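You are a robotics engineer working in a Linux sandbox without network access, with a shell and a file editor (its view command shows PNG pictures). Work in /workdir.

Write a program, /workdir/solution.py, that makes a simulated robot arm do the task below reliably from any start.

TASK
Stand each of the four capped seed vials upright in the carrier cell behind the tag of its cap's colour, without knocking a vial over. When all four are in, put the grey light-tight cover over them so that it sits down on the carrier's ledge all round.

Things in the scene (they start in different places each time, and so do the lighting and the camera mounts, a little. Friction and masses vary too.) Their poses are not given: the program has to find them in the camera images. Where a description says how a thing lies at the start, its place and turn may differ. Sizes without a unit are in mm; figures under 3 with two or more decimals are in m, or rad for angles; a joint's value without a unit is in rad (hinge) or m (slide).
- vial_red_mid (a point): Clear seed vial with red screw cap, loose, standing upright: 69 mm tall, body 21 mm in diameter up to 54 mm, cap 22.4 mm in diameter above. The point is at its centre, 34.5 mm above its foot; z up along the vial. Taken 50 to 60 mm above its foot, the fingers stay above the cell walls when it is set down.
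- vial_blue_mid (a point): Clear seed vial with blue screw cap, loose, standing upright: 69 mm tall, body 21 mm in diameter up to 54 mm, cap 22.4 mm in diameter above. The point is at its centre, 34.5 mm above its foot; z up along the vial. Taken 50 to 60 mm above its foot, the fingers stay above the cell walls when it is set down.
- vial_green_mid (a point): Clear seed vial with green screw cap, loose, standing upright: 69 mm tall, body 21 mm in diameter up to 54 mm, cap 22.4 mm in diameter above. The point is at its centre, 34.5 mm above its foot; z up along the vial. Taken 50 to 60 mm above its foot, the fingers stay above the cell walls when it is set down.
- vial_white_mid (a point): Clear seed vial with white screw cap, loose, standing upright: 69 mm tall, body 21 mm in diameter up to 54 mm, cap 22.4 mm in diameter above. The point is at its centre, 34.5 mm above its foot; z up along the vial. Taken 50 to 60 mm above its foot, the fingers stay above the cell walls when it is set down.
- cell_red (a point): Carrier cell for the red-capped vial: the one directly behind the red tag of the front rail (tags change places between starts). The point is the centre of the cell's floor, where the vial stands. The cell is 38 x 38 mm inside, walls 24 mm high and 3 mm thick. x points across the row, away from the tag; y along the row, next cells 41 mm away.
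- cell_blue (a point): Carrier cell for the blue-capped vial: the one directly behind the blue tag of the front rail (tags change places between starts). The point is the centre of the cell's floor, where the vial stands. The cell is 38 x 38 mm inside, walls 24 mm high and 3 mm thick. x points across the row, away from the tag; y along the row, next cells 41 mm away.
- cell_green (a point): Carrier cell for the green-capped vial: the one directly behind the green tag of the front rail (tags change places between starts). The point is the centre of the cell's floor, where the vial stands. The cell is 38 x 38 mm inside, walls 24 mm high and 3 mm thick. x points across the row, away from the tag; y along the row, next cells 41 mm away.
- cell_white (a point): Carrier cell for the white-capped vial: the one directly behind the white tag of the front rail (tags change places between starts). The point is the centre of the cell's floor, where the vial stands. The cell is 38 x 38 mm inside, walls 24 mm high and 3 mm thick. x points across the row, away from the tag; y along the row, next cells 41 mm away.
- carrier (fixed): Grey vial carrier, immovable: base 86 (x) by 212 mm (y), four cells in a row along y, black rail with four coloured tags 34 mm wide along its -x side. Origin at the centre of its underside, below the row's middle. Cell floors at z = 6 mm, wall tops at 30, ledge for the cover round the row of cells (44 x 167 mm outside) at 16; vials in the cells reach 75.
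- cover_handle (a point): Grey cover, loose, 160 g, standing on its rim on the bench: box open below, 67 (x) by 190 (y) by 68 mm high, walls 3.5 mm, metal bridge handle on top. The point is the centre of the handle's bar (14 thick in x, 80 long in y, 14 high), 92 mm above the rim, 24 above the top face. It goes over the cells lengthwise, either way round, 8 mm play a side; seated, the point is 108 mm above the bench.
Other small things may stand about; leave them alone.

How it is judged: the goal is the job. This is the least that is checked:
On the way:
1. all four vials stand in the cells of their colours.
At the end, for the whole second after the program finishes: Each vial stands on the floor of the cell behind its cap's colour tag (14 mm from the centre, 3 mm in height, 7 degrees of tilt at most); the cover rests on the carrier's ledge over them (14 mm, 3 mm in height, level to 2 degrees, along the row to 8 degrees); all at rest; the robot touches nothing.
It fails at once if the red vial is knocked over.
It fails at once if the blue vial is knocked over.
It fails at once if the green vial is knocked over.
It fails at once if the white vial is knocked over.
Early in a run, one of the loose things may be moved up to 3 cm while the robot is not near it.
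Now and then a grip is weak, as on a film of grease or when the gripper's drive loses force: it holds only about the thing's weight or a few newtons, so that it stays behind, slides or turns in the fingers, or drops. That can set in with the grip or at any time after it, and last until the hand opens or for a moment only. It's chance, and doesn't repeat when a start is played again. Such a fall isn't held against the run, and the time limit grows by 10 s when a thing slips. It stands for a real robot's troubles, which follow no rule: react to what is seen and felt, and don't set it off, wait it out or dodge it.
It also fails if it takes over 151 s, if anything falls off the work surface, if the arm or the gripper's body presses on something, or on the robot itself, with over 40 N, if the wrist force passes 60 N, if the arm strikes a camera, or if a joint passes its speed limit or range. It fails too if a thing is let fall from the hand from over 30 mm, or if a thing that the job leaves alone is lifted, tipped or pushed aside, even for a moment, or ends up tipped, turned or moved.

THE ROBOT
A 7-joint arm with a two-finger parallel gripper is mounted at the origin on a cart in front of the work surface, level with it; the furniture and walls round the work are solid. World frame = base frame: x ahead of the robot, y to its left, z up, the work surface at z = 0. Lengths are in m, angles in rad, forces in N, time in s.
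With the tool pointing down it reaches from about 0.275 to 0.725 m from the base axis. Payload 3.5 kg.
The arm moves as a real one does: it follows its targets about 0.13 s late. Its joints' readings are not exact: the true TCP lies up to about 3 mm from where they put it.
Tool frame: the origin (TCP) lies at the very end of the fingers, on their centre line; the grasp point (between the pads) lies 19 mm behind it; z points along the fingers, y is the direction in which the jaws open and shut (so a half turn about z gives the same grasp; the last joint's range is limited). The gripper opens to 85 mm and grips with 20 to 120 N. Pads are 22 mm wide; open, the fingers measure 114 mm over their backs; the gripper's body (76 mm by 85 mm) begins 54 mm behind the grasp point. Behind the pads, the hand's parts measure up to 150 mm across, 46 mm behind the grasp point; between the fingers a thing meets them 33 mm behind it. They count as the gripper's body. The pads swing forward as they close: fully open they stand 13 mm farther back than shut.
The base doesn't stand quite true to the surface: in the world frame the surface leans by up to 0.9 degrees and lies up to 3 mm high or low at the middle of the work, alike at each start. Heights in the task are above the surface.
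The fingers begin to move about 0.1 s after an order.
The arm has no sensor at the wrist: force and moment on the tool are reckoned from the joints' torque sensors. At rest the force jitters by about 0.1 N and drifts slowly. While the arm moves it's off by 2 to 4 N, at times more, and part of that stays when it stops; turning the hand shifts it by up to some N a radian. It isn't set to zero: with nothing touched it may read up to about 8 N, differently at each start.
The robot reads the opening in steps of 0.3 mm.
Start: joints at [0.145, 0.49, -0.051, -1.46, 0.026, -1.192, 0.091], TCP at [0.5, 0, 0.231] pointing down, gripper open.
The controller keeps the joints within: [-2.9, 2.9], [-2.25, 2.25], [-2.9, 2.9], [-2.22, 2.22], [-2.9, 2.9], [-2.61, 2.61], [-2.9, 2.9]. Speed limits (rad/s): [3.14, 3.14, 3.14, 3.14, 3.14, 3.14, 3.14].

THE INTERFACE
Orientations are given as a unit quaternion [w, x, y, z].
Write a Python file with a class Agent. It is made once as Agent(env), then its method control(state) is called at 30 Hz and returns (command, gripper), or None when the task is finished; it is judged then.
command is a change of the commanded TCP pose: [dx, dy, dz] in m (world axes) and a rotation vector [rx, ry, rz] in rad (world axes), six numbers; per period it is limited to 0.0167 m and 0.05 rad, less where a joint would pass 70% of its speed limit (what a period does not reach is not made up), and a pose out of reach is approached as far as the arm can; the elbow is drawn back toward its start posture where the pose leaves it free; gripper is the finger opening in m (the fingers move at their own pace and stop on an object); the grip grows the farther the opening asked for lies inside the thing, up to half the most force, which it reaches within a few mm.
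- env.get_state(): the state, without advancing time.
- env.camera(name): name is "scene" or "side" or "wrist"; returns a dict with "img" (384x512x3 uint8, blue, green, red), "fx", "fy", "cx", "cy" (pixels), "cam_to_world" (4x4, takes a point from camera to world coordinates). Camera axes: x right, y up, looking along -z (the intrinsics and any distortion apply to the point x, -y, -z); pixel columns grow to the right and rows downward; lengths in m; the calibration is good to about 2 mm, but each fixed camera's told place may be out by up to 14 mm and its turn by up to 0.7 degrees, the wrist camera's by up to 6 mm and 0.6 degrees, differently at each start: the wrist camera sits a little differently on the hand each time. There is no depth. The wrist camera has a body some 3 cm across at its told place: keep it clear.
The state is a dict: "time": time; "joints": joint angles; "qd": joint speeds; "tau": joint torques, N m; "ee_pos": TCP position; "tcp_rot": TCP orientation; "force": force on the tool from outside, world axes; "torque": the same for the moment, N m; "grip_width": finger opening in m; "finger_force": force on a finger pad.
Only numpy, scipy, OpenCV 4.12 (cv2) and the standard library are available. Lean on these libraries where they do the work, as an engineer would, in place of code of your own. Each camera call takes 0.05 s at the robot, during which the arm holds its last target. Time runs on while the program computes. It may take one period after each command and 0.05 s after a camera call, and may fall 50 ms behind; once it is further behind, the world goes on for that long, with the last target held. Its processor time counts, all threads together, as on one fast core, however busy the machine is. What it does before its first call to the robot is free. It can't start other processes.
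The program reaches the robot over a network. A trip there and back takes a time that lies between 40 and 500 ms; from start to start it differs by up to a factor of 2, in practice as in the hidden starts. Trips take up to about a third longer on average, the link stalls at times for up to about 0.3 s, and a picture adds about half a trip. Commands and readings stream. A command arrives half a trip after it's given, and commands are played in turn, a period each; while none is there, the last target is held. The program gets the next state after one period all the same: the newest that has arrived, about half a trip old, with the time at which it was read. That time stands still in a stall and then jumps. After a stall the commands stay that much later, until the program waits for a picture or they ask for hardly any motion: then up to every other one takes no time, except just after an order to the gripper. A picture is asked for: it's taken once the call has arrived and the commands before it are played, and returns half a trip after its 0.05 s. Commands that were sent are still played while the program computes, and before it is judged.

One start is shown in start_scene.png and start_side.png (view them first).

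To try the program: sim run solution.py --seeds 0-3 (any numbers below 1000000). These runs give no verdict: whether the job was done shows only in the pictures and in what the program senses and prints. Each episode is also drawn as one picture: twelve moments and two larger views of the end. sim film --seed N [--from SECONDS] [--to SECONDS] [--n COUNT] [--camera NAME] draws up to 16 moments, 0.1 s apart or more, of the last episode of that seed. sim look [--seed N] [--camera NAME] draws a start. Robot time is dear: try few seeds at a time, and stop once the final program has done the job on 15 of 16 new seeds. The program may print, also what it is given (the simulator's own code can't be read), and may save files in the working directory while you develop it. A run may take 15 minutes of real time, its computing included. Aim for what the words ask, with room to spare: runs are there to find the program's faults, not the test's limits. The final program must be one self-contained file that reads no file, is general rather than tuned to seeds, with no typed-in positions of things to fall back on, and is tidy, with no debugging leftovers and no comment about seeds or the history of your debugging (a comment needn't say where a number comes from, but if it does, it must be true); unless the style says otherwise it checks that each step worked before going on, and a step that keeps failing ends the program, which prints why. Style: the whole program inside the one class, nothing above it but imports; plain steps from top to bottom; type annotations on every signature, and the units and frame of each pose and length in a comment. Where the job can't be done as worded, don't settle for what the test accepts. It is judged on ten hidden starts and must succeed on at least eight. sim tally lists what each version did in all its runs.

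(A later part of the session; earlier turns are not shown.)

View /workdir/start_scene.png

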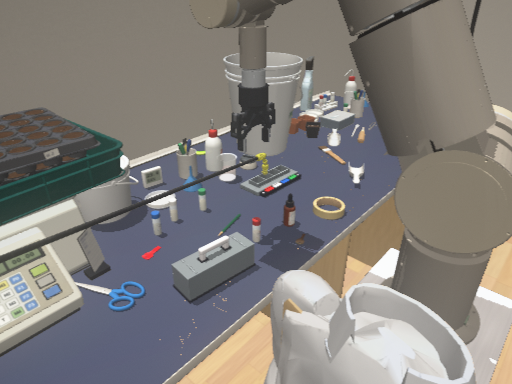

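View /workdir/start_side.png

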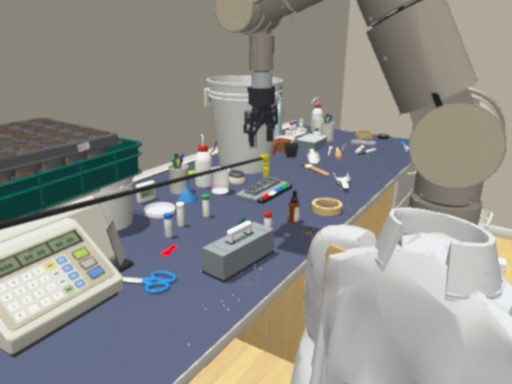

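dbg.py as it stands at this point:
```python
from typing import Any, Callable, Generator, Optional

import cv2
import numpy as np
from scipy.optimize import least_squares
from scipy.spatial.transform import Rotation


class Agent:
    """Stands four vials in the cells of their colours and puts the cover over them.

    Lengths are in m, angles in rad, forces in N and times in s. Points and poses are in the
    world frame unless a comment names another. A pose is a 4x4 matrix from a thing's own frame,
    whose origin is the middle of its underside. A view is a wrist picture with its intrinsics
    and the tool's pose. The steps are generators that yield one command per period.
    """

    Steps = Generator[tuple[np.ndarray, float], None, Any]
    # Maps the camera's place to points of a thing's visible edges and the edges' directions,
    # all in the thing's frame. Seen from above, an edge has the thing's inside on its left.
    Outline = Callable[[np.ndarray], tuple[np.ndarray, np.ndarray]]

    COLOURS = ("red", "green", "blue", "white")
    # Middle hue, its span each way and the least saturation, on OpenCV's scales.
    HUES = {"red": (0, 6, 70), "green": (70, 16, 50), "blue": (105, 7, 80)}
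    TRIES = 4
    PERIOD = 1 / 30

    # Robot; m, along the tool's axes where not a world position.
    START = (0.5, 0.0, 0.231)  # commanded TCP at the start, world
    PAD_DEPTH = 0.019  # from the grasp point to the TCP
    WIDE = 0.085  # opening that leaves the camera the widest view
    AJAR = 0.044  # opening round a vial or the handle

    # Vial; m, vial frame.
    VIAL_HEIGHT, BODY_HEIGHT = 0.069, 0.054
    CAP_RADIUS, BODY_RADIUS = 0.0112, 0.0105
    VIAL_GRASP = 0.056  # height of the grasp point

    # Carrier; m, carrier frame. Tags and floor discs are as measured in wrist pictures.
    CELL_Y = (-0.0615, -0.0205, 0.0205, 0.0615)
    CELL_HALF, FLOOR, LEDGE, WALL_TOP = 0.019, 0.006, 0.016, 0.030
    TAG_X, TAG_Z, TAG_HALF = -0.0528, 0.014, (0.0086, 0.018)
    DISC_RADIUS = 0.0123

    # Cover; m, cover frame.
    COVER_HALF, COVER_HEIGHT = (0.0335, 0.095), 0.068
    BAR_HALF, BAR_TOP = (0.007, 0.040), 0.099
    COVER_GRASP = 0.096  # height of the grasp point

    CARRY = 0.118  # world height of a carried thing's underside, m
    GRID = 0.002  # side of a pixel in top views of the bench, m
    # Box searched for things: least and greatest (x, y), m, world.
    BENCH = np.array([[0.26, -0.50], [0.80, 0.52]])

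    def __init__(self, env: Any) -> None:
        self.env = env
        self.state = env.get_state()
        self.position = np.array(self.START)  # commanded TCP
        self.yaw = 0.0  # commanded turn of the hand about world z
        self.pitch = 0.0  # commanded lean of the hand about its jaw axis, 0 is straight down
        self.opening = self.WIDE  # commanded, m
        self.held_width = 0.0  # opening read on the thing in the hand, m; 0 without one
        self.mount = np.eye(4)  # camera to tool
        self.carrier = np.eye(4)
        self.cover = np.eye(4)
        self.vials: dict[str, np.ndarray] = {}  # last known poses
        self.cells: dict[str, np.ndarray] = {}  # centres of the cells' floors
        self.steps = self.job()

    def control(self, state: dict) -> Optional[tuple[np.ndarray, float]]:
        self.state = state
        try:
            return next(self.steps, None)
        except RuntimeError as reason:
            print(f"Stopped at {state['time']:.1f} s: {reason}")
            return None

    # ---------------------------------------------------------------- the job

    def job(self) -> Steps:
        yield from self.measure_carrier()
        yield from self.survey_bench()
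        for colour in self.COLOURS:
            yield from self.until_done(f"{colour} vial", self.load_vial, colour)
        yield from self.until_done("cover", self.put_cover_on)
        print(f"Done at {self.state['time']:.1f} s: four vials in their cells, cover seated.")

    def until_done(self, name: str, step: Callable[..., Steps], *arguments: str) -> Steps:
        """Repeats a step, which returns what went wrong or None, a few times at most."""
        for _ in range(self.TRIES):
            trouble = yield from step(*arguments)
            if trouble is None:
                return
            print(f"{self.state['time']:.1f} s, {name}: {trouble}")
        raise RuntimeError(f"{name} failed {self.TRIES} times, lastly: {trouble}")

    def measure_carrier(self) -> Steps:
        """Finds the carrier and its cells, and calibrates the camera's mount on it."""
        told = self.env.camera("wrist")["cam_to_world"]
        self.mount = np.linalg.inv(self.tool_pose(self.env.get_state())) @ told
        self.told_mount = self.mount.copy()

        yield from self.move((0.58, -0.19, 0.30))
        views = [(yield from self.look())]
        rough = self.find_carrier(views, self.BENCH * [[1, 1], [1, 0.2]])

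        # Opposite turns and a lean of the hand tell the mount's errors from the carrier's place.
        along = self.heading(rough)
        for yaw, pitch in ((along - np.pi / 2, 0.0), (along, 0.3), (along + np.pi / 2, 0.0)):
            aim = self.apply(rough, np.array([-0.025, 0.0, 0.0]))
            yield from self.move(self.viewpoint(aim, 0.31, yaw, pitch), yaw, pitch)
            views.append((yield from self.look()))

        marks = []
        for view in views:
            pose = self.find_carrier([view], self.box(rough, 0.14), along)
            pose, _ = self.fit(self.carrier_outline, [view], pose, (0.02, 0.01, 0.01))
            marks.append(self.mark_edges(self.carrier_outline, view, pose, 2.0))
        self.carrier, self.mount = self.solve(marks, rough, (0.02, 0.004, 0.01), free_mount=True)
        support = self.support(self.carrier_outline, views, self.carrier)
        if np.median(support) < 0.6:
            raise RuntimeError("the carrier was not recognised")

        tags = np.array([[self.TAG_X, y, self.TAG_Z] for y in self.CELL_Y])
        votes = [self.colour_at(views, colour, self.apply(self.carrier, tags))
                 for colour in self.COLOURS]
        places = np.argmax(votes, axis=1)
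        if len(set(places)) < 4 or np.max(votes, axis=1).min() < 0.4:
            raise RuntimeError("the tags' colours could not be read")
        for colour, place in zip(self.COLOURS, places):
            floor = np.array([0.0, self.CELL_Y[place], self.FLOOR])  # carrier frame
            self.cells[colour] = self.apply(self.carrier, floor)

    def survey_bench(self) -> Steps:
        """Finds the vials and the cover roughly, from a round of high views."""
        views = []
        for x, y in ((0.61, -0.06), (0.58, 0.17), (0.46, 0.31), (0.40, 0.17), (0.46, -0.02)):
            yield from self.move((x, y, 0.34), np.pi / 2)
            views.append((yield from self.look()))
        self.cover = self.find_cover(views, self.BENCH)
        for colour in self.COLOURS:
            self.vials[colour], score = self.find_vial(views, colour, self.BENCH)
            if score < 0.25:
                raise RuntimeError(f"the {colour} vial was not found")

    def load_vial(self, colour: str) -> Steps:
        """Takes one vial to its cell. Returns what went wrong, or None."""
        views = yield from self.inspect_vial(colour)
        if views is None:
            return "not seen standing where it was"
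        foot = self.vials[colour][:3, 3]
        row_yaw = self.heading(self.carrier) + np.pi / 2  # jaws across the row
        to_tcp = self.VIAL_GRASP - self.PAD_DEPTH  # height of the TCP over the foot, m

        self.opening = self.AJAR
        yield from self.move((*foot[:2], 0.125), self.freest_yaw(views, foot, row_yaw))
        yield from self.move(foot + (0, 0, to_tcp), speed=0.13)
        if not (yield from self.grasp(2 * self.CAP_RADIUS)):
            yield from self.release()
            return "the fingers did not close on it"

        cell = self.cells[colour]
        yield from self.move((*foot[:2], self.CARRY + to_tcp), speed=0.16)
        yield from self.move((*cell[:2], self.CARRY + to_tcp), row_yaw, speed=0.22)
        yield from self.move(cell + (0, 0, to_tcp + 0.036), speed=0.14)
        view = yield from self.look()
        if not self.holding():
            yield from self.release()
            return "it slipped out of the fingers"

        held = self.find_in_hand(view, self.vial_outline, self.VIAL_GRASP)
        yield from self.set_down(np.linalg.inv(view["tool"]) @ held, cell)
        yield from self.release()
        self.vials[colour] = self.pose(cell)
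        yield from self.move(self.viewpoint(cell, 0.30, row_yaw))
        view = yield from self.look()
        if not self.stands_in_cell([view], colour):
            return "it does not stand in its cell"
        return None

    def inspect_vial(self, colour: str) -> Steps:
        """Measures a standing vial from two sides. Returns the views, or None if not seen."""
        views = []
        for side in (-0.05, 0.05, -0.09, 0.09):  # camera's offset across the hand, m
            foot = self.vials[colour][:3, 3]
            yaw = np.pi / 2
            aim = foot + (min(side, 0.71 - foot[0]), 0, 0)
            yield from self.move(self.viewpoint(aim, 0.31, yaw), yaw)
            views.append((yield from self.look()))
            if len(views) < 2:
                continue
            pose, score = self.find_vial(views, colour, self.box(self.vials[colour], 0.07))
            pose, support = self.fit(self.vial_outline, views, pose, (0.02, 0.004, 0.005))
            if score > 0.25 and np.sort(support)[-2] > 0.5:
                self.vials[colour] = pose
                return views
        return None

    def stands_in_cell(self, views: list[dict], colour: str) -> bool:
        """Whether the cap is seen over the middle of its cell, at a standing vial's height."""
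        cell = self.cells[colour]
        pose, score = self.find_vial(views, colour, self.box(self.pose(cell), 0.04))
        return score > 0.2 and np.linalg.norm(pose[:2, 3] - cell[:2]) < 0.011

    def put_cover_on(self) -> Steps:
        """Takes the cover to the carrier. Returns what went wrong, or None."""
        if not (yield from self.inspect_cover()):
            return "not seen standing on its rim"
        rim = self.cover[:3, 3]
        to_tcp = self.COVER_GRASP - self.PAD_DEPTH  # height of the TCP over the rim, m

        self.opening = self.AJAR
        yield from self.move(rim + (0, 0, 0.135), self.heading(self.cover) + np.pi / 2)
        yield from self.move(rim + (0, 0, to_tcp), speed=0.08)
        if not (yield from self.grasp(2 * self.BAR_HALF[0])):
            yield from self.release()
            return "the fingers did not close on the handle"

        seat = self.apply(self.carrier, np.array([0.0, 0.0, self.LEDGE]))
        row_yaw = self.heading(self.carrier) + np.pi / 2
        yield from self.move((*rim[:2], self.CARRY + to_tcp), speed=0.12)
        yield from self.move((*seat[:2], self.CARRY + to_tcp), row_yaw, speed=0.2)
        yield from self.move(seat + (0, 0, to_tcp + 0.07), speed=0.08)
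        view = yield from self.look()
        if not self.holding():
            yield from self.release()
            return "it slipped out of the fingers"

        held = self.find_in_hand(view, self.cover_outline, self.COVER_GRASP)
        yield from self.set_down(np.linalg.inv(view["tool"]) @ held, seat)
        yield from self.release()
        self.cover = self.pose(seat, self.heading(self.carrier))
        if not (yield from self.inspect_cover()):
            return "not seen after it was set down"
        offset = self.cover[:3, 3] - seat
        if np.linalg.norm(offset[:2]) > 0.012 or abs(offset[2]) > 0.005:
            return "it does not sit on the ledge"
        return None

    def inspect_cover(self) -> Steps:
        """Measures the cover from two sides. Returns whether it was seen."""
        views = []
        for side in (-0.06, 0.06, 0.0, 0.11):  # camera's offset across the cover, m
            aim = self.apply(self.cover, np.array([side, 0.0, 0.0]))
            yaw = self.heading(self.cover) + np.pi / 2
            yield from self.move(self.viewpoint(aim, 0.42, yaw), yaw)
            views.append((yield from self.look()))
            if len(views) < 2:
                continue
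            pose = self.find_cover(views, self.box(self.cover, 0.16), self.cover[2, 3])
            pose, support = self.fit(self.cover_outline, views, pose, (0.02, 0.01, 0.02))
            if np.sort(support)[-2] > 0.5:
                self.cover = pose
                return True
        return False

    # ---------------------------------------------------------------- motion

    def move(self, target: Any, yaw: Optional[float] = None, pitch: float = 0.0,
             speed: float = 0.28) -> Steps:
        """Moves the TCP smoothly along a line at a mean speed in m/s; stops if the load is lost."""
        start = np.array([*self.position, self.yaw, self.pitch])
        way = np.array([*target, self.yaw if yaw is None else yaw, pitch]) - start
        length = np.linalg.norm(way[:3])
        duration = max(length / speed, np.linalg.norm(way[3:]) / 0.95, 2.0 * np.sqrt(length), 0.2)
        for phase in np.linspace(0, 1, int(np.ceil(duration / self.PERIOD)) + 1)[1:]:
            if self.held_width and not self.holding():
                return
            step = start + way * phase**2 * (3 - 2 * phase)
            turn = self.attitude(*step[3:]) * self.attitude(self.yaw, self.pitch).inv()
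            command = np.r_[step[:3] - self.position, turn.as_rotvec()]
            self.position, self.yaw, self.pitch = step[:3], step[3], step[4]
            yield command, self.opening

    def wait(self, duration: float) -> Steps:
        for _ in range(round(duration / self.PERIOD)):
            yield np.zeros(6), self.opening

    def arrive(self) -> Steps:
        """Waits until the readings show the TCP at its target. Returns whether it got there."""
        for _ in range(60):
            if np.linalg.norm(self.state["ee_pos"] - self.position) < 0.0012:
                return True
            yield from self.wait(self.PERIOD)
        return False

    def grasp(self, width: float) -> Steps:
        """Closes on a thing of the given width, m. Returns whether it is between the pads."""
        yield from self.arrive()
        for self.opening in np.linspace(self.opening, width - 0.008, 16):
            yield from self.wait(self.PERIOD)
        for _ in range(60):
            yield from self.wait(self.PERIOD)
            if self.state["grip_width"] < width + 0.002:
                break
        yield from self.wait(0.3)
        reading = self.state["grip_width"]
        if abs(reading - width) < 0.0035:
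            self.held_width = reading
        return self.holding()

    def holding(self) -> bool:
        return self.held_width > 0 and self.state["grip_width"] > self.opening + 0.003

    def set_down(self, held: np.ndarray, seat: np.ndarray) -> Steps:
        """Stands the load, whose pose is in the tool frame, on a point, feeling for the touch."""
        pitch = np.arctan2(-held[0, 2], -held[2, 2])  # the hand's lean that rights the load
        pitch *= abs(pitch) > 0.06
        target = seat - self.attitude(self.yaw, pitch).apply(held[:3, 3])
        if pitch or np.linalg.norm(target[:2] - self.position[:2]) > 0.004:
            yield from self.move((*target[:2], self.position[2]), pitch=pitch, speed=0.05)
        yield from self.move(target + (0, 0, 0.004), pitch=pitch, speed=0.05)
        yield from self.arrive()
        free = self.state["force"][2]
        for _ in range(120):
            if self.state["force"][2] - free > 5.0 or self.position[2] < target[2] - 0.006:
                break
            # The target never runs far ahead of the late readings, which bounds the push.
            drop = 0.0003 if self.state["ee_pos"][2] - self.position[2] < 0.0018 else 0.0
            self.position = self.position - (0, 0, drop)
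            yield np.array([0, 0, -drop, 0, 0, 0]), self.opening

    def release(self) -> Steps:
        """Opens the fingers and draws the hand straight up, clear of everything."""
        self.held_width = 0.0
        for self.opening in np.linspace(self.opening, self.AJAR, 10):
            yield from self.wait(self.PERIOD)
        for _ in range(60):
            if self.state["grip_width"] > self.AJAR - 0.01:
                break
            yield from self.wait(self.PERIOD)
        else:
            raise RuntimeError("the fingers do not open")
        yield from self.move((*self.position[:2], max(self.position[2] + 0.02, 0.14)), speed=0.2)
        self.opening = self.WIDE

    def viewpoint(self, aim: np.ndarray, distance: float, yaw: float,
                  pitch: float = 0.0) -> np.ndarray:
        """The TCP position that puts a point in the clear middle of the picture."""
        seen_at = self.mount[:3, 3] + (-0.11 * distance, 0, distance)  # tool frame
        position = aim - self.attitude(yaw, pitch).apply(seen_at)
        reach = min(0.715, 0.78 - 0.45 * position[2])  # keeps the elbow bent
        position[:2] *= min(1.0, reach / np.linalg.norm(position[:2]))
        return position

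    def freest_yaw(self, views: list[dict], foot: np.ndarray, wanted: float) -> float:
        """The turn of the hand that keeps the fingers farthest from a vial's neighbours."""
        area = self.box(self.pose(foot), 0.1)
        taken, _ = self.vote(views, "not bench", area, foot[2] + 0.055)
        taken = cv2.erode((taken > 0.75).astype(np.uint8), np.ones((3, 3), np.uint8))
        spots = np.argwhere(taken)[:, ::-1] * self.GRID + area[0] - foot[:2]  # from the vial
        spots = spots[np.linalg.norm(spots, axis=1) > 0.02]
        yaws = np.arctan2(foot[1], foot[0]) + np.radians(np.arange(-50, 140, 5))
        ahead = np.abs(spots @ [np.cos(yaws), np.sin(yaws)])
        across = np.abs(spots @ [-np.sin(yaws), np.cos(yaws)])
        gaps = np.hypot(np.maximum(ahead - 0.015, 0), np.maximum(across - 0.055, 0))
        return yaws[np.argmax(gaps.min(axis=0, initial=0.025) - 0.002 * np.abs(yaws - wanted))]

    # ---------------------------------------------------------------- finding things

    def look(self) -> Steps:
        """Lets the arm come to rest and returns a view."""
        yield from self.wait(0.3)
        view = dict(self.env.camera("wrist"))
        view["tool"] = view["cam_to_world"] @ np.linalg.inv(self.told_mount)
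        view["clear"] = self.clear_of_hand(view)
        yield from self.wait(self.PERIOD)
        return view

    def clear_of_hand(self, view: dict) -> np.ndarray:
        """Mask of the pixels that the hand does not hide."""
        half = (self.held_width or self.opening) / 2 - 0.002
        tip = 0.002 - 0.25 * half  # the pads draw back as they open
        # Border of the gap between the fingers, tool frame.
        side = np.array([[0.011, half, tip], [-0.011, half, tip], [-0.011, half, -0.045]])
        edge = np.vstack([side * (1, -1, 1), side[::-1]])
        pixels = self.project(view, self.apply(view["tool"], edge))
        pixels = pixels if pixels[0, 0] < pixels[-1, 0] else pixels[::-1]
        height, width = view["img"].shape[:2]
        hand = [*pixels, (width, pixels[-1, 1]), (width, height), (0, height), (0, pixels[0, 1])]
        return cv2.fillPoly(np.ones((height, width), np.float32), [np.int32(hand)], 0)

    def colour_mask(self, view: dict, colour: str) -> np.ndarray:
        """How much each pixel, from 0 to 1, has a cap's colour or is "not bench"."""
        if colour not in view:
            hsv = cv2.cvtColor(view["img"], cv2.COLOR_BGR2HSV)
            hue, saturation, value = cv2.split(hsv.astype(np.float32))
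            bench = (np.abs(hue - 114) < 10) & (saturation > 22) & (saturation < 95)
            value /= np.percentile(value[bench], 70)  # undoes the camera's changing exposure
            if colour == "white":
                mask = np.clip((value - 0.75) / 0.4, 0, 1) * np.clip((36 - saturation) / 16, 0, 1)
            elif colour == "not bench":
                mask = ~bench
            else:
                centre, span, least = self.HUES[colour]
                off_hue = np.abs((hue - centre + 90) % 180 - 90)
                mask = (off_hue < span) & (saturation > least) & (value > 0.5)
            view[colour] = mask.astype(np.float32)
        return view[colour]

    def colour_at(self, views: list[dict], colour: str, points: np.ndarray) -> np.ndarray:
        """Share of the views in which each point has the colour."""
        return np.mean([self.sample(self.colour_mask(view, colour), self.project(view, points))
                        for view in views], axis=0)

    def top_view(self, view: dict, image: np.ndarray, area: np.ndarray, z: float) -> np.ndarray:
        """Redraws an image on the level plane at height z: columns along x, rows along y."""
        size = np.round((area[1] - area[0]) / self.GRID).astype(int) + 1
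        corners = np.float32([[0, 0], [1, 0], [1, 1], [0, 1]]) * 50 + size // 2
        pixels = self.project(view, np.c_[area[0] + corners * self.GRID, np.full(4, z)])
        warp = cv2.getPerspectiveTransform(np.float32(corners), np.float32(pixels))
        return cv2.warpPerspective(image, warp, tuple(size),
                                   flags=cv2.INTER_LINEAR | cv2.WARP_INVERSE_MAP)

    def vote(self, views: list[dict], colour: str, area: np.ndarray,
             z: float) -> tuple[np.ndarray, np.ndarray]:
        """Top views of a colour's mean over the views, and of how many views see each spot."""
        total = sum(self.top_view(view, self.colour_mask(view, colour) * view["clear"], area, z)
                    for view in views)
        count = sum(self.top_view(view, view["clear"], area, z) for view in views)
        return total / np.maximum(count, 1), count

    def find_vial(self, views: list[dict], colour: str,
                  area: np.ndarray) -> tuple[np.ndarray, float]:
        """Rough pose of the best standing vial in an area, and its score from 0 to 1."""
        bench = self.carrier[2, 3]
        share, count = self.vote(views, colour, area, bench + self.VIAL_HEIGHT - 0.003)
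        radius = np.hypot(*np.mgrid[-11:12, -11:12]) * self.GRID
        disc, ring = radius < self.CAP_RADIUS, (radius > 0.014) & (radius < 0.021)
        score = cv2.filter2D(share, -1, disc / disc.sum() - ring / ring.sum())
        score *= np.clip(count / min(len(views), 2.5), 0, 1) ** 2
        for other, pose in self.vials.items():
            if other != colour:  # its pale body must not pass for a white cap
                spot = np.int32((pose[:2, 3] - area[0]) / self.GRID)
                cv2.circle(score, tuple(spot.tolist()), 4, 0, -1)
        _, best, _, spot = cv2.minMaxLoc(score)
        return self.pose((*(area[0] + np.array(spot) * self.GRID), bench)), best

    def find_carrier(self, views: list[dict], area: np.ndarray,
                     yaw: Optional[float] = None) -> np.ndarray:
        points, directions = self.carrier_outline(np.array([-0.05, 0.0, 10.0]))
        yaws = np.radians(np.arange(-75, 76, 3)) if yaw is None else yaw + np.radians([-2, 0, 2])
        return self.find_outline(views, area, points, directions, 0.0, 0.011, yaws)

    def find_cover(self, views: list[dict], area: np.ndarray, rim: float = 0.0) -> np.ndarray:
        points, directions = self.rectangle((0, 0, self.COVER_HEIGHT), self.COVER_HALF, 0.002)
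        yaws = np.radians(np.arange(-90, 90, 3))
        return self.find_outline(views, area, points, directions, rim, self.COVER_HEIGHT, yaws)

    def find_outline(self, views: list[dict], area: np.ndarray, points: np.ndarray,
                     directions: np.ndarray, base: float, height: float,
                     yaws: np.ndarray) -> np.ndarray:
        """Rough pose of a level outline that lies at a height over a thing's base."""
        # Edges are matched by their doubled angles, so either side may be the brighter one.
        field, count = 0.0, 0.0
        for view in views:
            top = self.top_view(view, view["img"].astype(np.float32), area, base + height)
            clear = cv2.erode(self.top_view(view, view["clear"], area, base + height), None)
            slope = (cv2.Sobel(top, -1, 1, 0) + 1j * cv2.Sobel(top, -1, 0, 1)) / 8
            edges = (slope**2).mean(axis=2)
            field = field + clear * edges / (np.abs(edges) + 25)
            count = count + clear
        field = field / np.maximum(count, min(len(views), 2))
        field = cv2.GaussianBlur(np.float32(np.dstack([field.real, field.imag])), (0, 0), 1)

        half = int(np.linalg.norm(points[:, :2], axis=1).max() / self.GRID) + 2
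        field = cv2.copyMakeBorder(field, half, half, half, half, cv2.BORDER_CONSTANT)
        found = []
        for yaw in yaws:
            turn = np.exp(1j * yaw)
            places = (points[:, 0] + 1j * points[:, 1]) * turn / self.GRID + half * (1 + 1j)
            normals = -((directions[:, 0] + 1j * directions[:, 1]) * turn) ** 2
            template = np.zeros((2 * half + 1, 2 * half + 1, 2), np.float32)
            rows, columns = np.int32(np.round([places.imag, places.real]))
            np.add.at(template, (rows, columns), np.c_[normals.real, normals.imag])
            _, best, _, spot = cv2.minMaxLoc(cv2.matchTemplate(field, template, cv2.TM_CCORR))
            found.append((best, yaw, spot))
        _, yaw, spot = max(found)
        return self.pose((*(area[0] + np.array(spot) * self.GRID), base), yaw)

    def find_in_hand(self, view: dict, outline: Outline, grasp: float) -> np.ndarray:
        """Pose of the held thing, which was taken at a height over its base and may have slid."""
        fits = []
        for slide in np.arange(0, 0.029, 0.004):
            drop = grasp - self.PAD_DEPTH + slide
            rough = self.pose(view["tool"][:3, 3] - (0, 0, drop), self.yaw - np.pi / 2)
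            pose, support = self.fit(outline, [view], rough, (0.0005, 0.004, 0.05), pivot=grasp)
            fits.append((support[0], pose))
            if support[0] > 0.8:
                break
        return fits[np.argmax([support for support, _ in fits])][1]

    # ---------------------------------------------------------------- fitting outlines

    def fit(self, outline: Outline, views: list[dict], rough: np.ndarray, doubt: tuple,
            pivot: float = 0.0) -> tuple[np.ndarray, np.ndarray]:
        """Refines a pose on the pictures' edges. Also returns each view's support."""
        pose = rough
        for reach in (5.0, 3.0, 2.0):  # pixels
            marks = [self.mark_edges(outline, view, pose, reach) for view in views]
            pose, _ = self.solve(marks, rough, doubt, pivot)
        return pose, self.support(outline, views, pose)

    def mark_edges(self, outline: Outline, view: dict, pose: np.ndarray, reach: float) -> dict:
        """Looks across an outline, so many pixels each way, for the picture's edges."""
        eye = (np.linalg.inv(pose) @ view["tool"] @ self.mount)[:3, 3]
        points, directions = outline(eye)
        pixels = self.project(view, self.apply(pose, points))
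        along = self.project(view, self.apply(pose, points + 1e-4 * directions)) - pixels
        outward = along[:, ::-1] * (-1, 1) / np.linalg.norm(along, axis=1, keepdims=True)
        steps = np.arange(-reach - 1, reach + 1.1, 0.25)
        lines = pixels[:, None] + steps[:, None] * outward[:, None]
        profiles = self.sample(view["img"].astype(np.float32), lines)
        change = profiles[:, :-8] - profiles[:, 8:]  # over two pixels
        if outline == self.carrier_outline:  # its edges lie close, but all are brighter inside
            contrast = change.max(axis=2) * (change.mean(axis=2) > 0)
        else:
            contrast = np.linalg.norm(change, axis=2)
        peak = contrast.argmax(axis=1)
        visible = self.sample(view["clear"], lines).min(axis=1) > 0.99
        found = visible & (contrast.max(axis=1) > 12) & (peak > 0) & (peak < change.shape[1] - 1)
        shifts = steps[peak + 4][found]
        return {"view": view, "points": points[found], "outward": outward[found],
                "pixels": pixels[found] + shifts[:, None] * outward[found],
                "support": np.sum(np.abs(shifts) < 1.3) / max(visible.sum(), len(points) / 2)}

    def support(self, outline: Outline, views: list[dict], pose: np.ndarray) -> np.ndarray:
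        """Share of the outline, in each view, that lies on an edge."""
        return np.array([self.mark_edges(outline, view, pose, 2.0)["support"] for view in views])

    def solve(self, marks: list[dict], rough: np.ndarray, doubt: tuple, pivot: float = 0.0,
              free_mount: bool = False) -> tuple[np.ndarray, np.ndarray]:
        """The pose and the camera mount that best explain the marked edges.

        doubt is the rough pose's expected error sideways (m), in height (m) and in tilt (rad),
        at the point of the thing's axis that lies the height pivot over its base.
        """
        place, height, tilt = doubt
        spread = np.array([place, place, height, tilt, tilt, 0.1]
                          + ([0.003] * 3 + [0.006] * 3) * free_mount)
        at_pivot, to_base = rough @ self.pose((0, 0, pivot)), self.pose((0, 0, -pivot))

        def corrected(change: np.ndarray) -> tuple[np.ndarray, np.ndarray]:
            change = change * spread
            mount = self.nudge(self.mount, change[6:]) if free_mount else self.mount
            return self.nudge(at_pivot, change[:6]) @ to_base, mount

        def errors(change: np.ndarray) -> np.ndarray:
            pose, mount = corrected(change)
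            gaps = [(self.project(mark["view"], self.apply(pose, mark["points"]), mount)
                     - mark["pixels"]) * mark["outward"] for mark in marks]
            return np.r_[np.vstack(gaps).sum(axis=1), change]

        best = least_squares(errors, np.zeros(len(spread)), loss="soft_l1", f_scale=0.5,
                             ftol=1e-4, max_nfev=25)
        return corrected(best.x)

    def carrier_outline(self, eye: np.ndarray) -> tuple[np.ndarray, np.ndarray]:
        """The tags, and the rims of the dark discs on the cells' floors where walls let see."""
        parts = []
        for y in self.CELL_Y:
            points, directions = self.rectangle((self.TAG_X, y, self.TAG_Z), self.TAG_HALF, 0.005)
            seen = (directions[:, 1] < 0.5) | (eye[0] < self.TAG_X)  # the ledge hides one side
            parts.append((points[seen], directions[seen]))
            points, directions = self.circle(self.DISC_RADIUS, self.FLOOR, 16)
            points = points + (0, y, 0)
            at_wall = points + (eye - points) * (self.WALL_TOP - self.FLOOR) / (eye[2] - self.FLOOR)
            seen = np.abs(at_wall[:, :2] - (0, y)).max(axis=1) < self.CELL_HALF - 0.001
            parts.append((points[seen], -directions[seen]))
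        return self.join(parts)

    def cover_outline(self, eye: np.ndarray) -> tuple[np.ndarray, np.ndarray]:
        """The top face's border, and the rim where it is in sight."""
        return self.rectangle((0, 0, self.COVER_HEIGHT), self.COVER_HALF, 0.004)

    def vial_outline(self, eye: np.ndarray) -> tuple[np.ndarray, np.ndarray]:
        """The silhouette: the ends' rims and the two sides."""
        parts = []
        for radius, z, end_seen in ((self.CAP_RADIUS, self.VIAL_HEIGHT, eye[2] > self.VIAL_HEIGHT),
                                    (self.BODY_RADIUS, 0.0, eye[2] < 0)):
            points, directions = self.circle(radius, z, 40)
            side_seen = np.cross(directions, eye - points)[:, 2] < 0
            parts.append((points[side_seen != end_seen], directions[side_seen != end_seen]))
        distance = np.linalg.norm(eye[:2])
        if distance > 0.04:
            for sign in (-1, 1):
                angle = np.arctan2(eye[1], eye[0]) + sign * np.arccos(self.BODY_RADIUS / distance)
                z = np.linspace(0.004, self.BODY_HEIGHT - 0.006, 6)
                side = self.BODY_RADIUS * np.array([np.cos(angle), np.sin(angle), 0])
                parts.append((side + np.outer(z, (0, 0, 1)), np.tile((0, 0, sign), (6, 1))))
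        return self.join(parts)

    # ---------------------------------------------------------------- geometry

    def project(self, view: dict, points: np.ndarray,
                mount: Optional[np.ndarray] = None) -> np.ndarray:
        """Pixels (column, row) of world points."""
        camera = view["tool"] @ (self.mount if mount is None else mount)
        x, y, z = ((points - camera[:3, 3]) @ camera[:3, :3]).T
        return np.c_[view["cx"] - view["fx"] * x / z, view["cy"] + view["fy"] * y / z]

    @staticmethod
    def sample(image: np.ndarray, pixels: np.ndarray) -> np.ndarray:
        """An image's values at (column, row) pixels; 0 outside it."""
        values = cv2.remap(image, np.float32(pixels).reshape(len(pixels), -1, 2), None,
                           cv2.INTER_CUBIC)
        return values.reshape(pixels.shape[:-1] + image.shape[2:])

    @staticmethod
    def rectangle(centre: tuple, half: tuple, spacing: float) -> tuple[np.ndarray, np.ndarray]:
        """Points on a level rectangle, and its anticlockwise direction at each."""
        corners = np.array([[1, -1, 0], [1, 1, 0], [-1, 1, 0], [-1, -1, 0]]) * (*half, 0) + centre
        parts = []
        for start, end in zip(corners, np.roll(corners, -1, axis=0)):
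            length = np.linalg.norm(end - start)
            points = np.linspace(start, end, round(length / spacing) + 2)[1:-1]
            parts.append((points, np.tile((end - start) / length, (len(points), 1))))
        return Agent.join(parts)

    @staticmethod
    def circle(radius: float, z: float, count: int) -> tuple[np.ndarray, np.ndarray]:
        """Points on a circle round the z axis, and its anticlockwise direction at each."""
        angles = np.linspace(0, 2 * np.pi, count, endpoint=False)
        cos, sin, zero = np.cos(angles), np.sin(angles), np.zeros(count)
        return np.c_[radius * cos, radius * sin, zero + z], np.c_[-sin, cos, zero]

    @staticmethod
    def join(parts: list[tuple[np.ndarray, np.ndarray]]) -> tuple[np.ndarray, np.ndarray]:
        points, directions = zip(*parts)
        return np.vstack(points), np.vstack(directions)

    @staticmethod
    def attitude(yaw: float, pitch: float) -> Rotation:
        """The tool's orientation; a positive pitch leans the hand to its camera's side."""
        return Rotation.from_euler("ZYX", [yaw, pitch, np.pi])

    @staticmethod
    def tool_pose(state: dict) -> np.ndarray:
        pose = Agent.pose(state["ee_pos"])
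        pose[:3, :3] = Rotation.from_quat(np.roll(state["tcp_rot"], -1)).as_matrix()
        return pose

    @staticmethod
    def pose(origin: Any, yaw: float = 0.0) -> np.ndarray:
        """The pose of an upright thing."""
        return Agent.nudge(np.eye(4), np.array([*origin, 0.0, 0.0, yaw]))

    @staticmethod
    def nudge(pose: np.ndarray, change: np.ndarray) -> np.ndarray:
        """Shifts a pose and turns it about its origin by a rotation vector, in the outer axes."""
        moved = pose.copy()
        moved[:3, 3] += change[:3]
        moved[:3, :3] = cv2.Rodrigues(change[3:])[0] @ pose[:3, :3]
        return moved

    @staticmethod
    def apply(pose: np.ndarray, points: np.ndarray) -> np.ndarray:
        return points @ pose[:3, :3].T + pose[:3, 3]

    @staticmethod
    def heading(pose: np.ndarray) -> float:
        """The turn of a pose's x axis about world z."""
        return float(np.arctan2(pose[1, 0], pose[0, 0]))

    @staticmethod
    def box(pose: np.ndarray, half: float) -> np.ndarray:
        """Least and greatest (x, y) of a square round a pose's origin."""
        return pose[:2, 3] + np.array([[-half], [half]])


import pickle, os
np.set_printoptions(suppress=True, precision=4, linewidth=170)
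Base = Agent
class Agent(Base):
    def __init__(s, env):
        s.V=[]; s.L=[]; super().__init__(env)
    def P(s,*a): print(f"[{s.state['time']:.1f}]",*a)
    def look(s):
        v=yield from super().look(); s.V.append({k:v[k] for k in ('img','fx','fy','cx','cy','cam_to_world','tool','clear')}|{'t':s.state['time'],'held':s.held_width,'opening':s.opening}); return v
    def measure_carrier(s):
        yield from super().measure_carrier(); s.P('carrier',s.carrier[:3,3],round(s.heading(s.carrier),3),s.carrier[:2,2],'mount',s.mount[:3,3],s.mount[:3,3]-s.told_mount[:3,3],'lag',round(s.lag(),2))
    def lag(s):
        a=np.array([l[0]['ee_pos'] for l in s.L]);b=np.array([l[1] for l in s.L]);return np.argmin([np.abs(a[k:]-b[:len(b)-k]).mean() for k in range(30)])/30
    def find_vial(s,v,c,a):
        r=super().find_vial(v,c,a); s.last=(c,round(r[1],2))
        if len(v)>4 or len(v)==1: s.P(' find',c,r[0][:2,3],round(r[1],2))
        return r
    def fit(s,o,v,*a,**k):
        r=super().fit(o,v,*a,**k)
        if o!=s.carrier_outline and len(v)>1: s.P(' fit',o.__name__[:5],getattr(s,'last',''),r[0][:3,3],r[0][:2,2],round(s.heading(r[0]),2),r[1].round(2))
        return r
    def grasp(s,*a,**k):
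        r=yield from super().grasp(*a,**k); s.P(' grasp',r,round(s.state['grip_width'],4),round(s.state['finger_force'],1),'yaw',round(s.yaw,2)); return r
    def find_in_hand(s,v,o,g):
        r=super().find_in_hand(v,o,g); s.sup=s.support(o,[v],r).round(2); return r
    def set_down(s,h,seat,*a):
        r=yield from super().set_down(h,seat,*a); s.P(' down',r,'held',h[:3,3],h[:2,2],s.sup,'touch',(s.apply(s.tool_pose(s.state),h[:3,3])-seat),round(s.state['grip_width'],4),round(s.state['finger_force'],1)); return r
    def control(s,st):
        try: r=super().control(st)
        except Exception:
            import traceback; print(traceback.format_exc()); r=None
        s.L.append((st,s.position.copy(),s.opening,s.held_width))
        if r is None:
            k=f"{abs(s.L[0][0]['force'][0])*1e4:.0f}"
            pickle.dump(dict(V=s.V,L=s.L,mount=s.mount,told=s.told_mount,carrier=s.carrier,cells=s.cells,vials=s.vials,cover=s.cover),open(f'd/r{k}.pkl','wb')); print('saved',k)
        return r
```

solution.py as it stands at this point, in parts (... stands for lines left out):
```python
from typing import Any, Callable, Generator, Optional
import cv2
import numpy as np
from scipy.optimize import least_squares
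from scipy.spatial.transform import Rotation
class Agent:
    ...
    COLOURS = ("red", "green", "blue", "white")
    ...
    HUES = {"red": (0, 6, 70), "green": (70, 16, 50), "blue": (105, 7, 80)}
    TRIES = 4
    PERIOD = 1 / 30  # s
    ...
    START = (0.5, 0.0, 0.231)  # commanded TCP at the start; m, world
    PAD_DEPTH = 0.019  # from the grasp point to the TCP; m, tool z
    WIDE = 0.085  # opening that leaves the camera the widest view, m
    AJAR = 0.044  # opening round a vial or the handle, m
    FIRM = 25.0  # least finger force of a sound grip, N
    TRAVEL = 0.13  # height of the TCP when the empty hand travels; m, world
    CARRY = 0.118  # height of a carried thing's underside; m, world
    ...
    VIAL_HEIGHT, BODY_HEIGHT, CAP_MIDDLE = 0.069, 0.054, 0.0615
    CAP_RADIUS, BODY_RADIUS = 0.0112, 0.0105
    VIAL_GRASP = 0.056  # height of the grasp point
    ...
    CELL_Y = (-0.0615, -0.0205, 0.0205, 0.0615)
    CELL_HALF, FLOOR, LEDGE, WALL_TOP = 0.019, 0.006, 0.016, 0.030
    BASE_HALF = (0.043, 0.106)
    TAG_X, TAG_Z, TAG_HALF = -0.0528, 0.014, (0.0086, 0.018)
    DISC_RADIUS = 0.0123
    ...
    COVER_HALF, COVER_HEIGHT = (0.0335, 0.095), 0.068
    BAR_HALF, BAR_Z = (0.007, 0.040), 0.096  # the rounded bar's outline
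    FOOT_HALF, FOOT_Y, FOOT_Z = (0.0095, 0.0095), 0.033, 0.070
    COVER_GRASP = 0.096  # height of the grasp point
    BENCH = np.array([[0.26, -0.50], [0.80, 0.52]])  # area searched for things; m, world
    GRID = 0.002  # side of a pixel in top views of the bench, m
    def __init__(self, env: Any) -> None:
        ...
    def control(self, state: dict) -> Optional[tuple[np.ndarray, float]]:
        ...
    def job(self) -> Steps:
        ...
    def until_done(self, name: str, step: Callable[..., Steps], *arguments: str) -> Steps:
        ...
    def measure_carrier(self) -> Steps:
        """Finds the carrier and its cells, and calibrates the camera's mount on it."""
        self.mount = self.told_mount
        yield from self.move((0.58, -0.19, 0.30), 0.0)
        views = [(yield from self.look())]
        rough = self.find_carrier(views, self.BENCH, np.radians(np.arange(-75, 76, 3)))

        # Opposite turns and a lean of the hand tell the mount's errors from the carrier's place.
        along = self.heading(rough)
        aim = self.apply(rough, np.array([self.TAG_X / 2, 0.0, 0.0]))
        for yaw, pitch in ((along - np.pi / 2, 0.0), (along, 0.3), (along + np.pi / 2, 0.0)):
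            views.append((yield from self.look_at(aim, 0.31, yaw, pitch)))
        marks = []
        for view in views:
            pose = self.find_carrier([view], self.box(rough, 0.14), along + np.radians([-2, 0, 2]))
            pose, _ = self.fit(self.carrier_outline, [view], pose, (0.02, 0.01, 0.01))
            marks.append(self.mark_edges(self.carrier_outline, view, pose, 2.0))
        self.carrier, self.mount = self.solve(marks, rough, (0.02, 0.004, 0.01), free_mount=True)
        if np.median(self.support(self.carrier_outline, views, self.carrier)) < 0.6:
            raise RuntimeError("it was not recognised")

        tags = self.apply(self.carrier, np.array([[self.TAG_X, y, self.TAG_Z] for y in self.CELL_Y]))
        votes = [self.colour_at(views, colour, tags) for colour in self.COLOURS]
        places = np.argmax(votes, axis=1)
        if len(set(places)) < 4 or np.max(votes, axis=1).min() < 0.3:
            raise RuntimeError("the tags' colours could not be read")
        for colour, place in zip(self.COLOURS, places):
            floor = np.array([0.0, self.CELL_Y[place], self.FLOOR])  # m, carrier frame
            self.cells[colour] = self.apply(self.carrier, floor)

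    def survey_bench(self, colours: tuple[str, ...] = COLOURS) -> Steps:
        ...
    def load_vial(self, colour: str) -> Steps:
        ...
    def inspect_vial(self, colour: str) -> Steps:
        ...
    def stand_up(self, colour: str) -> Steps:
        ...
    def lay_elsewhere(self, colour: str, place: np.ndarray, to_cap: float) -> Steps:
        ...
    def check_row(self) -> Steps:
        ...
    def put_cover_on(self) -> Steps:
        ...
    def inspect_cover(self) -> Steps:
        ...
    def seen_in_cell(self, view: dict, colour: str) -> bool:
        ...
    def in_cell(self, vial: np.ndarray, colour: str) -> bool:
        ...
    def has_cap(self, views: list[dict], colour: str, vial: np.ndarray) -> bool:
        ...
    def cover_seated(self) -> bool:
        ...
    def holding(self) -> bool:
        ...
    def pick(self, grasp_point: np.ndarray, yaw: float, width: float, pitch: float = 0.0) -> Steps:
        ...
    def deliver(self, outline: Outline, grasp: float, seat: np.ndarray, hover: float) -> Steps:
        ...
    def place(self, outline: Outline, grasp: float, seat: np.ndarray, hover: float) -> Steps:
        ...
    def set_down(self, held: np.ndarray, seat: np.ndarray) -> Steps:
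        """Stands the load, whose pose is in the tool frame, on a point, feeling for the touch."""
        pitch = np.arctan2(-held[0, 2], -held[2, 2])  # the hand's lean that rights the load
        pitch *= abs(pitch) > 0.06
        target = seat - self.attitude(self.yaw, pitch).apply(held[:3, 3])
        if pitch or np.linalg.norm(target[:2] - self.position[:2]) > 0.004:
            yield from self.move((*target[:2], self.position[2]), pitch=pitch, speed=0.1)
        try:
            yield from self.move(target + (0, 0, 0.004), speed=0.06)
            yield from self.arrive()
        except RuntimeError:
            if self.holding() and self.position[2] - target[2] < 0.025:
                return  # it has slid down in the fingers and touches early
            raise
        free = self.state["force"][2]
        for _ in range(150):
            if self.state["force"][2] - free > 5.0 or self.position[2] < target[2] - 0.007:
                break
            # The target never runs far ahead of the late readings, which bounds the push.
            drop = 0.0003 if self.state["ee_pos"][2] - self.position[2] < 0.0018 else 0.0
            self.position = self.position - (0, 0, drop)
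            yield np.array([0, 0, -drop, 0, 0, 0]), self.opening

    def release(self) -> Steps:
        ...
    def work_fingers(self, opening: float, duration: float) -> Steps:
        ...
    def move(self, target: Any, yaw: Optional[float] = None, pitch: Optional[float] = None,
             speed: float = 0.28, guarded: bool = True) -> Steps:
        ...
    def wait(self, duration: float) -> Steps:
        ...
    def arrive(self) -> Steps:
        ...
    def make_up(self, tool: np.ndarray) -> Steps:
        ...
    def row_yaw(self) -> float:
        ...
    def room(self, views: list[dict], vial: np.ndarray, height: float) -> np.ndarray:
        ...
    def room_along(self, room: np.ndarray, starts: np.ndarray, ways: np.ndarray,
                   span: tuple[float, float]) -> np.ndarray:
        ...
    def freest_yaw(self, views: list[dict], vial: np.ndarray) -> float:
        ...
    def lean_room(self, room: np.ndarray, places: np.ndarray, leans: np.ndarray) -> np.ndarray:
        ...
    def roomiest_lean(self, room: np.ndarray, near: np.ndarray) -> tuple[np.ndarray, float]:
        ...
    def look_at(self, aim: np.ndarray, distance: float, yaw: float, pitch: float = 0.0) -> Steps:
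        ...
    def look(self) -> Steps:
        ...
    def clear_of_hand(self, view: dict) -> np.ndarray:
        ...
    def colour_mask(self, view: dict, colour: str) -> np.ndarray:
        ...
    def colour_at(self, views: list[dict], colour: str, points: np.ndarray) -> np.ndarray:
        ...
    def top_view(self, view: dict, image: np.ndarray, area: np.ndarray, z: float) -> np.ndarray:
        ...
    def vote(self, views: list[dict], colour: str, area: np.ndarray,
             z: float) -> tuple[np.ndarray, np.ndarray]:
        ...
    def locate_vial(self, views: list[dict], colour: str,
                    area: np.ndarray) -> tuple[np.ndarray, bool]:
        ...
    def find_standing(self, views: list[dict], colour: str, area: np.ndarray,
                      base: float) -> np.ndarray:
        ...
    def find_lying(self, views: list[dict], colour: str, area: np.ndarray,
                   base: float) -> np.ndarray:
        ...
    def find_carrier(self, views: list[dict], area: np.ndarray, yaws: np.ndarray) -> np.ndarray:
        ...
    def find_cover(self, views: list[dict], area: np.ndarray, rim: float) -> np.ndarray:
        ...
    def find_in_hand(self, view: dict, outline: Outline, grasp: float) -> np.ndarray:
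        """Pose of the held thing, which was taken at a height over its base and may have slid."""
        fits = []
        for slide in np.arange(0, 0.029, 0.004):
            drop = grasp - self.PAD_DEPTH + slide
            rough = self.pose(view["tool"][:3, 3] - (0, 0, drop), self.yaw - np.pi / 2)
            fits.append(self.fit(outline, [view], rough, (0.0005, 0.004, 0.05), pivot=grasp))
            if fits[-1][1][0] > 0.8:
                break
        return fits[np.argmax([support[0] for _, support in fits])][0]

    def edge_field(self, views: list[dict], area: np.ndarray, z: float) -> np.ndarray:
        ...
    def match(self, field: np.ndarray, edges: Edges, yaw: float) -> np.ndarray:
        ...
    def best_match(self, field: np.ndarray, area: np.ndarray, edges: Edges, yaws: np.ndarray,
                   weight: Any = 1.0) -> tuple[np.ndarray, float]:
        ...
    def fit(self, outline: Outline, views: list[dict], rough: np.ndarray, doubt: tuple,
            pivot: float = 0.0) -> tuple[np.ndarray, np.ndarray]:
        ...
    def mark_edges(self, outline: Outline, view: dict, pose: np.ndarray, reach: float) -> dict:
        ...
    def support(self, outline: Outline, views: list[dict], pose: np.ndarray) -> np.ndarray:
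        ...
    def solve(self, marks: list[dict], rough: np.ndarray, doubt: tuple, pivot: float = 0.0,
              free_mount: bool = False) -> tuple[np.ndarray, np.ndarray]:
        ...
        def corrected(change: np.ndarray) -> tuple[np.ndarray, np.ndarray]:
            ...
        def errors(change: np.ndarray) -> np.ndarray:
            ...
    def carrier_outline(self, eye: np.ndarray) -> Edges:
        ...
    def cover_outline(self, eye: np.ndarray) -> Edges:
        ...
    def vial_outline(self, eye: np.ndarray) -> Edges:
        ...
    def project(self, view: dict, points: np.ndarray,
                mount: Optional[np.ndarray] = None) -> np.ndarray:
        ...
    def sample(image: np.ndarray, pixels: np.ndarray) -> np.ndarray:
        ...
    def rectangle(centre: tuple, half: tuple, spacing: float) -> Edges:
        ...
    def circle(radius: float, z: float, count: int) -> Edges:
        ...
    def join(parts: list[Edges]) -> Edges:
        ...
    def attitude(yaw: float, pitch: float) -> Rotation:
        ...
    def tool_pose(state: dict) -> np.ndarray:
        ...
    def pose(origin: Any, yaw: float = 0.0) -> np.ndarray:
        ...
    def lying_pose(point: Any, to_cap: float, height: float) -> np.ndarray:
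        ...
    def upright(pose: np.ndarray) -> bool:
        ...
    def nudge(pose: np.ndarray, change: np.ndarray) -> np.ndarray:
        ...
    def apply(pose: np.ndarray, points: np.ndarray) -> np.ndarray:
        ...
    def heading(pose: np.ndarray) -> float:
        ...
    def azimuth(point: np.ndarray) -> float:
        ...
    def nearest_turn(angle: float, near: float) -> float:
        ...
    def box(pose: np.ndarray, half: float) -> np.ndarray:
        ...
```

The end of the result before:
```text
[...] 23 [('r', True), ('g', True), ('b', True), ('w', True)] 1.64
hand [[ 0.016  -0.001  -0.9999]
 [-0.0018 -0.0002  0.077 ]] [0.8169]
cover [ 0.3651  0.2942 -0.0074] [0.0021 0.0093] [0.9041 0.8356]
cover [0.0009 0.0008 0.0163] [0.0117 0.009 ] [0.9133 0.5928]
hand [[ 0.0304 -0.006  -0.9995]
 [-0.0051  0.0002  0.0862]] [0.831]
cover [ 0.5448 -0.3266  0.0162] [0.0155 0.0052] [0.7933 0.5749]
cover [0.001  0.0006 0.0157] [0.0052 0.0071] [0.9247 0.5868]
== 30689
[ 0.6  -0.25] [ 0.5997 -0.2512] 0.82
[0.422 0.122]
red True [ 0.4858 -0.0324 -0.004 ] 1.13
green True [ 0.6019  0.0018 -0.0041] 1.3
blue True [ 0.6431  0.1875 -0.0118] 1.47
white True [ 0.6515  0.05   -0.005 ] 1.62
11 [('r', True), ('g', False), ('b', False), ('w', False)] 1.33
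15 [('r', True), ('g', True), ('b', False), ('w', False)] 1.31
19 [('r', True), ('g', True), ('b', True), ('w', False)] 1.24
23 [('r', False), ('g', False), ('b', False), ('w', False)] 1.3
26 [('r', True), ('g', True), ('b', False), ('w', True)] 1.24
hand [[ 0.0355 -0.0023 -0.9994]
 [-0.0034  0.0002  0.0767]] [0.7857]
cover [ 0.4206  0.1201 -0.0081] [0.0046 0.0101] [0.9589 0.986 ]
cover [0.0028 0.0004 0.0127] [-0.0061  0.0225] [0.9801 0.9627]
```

```bash
cd /workdir; python3 - <<'E'
s=open('solution.py').read()
def rep(a,b):
    global s
    assert s.count(a)==1,a
    s=s.replace(a,b)
rep("""        return fits[np.argmax([support[0] for _, support in fits])][0]
""","""        pose = fits[np.argmax([support[0] for _, support in fits])][0]
        if np.hypot(*pose[:2, 2]) < 0.07:  # one view cannot tell so small a tilt from none
            pose = self.pose(self.apply(pose, np.array([0, 0, grasp])) - (0, 0, grasp))
        return pose
""")
rep("        pitch *= abs(pitch) > 0.06\n","")
rep("if pitch or np.linalg.norm(target","if abs(pitch) > 0.02 or np.linalg.norm(target")
rep("move(target + (0, 0, 0.004), speed","move(target + (0, 0, 0.004), pitch=pitch, speed")
rep("""        rough = self.find_carrier(views, self.BENCH, np.radians(np.arange(-75, 76, 3)))
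""","""        in_sight = self.box(views[0]["tool"], 0.26)
        rough = self.find_carrier(views, in_sight, np.radians(np.arange(-75, 76, 3)))
""")
open('solution.py','w').write(s)
E
cat solution.py tail.py > dbg.py; sim run dbg.py --seeds 5-7
```

```text
seed 5: ran (86.64 s, 2.73 s of it while the program computed)
  peaks (forces smoothed over 0.04 s; joint_speed as a share of its limit): {'wrist_N': 12.94, 'joint_speed': 0.67}
  printed:
    [8.6] carrier [ 0.6233 -0.1984 -0.0043] -0.16 mount [-0.0035 -0.0011  0.0003] lag 0.23
    [20.2]  vial red True [ 0.663   0.2166 -0.0092] [0.   0.02 1.  ] [0.94 0.57]
    [28.8]  down held [-0.0001  0.0001  0.0405] [ 0. -0.] [0.97] touch -0.004 59
    [33.5]  vial green False [ 0.6958  0.1117 -0.0043] [0. 0. 1.] [0.15 0.44]
    [34.9]  vial green True [ 0.6962  0.1094 -0.0078] [0. 0. 1.] [0.96 0.42 0.94]
    [42.9]  down held [-0.0002 -0.0002  0.0384] [ 0. -0.] [0.9] touch -0.0021 59
    [47.6]  vial blue True [ 0.6692  0.0341 -0.0085] [-0.  0.  1.] [0.94 0.62]
    [54.8]  down held [-0.0002 -0.0003  0.0379] [ 0. -0.] [0.93] touch -0.0022 59
    [59.6]  vial white True [ 0.4142 -0.0827 -0.0038] [0.   0.01 1.  ] [0.96 0.94]
    [66.7]  down held [-0.0001 -0.0002  0.0371] [ 0. -0.] [0.96] touch 0.0002 59
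    [72.8]  cover [ 0.456   0.2364 -0.0102] [0.0095 0.0075] -0.09 [0.99 0.84]
    [81.6]  down held [-0.0003 -0.0002  0.0756] [ 0. -0.] [0.84] touch -0.0015 60
    [85.0]  cover [ 0.6242 -0.2001  0.0105] [-0.0013  0.0016] -0.17 [1.   0.97]
    Done at 85.0 s: four vials in their cells, cover seated.
    saved 2073
seed 6: ran (85.28 s, 2.58 s of it while the program computed)
  peaks (forces smoothed over 0.04 s; joint_speed as a share of its limit): {'wrist_N': 17.45, 'joint_speed': 0.46}
  printed:
    [8.3] carrier [ 0.5477 -0.256  -0.0006] -0.086 mount [ 0.0009 -0.002   0.004 ] lag 0.23
    [19.6]  vial red True [ 0.5659 -0.0806 -0.0024] [0.   0.01 1.  ] [0.85 0.94]
    [26.7]  down held [-0.0001 -0.0003  0.0378] [ 0. -0.] [0.69] touch -0.001 59
    [32.0]  vial green True [ 0.6127  0.2077 -0.005 ] [0.   0.01 1.  ] [0.91 0.92]
    [40.2]  down held [-0.     -0.0002  0.0387] [ 0. -0.] [0.93] touch -0.0006 59
    [45.0]  vial blue True [ 0.4485 -0.0114 -0.0023] [0. 0. 1.] [0.91 0.92]
    [52.3]  down held [-0.0001 -0.0001  0.0377] [-0. -0.] [0.87] touch -0.0 59
    [57.3]  vial white True [ 0.6443  0.1474 -0.0045] [0.   0.01 1.  ] [0.96 0.96]
    [65.0]  down held [-0.0001 -0.0002  0.0386] [ 0. -0.] [0.9] touch -0.0012 59
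    [71.4]  cover [ 0.4498  0.2047 -0.0064] [-0.0006  0.0149] -0.05 [1.   0.89]
    [80.2]  down held [-0.0005 -0.0004  0.0763] [-0. -0.] [0.82] touch -0.0014 60
    [83.6]  cover [ 0.5489 -0.257   0.0155] [0.0017 0.0129] -0.08 [0.99 0.99]
    Done at 83.6 s: four vials in their cells, cover seated.
    saved 2171
seed 7: ran (89.04 s, 2.62 s of it while the program computed)
  peaks (forces smoothed over 0.04 s; joint_speed as a share of its limit): {'wrist_N': 12.31, 'joint_speed': 0.65}
  printed:
    [8.6] carrier [ 0.6026 -0.2723 -0.0028] -0.188 mount [0.0001 0.0023 0.0034] lag 0.23
    [20.7]  vial red True [ 0.6791  0.1966 -0.0088] [0.   0.01 1.  ] [0.9  0.98]
    [29.0]  down held [-0.     -0.0002  0.0384] [ 0. -0.] [0.97] touch -0.0031 59
    [34.4]  vial green True [ 0.6467  0.1355 -0.0086] [0.   0.01 1.  ] [0.96 0.94]
    [42.8]  down held [-0.     -0.0001  0.0372] [ 0. -0.] [1.] touch -0.0013 59
    [47.8]  vial blue True [ 0.4821 -0.0198 -0.0056] [0. 0. 1.] [0.96 0.58]
    [57.1]  down held [-0.     -0.      0.0373] [ 0. -0.] [1.] touch -0.0011 59
    [61.8]  vial white True [ 0.6687 -0.0453 -0.0059] [-0.    0.01  1.  ] [0.96 1.  ]
    [69.0]  down held [-0.     -0.0001  0.0385] [ 0. -0.] [1.] touch -0.0018 59
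    [75.3]  cover [ 0.466   0.1648 -0.0089] [0.0005 0.0085] -0.16 [0.95 0.93]
    [83.8]  down held [ 0.0009 -0.0008  0.0716] [ 0. -0.] [0.04] touch 0.0027 60
    [87.4]  cover [ 0.6034 -0.2743  0.0126] [0.0088 0.01  ] -0.19 [0.98 0.91]
    Done at 87.4 s: four vials in their cells, cover seated.
    saved 5674
seed 5 drawn, picture: /workdir/pics/film_10_5.png
seed 6 drawn, picture: /workdir/pics/film_10_6.png
seed 7 drawn, picture: /workdir/pics/film_10_7.png
3 run
```

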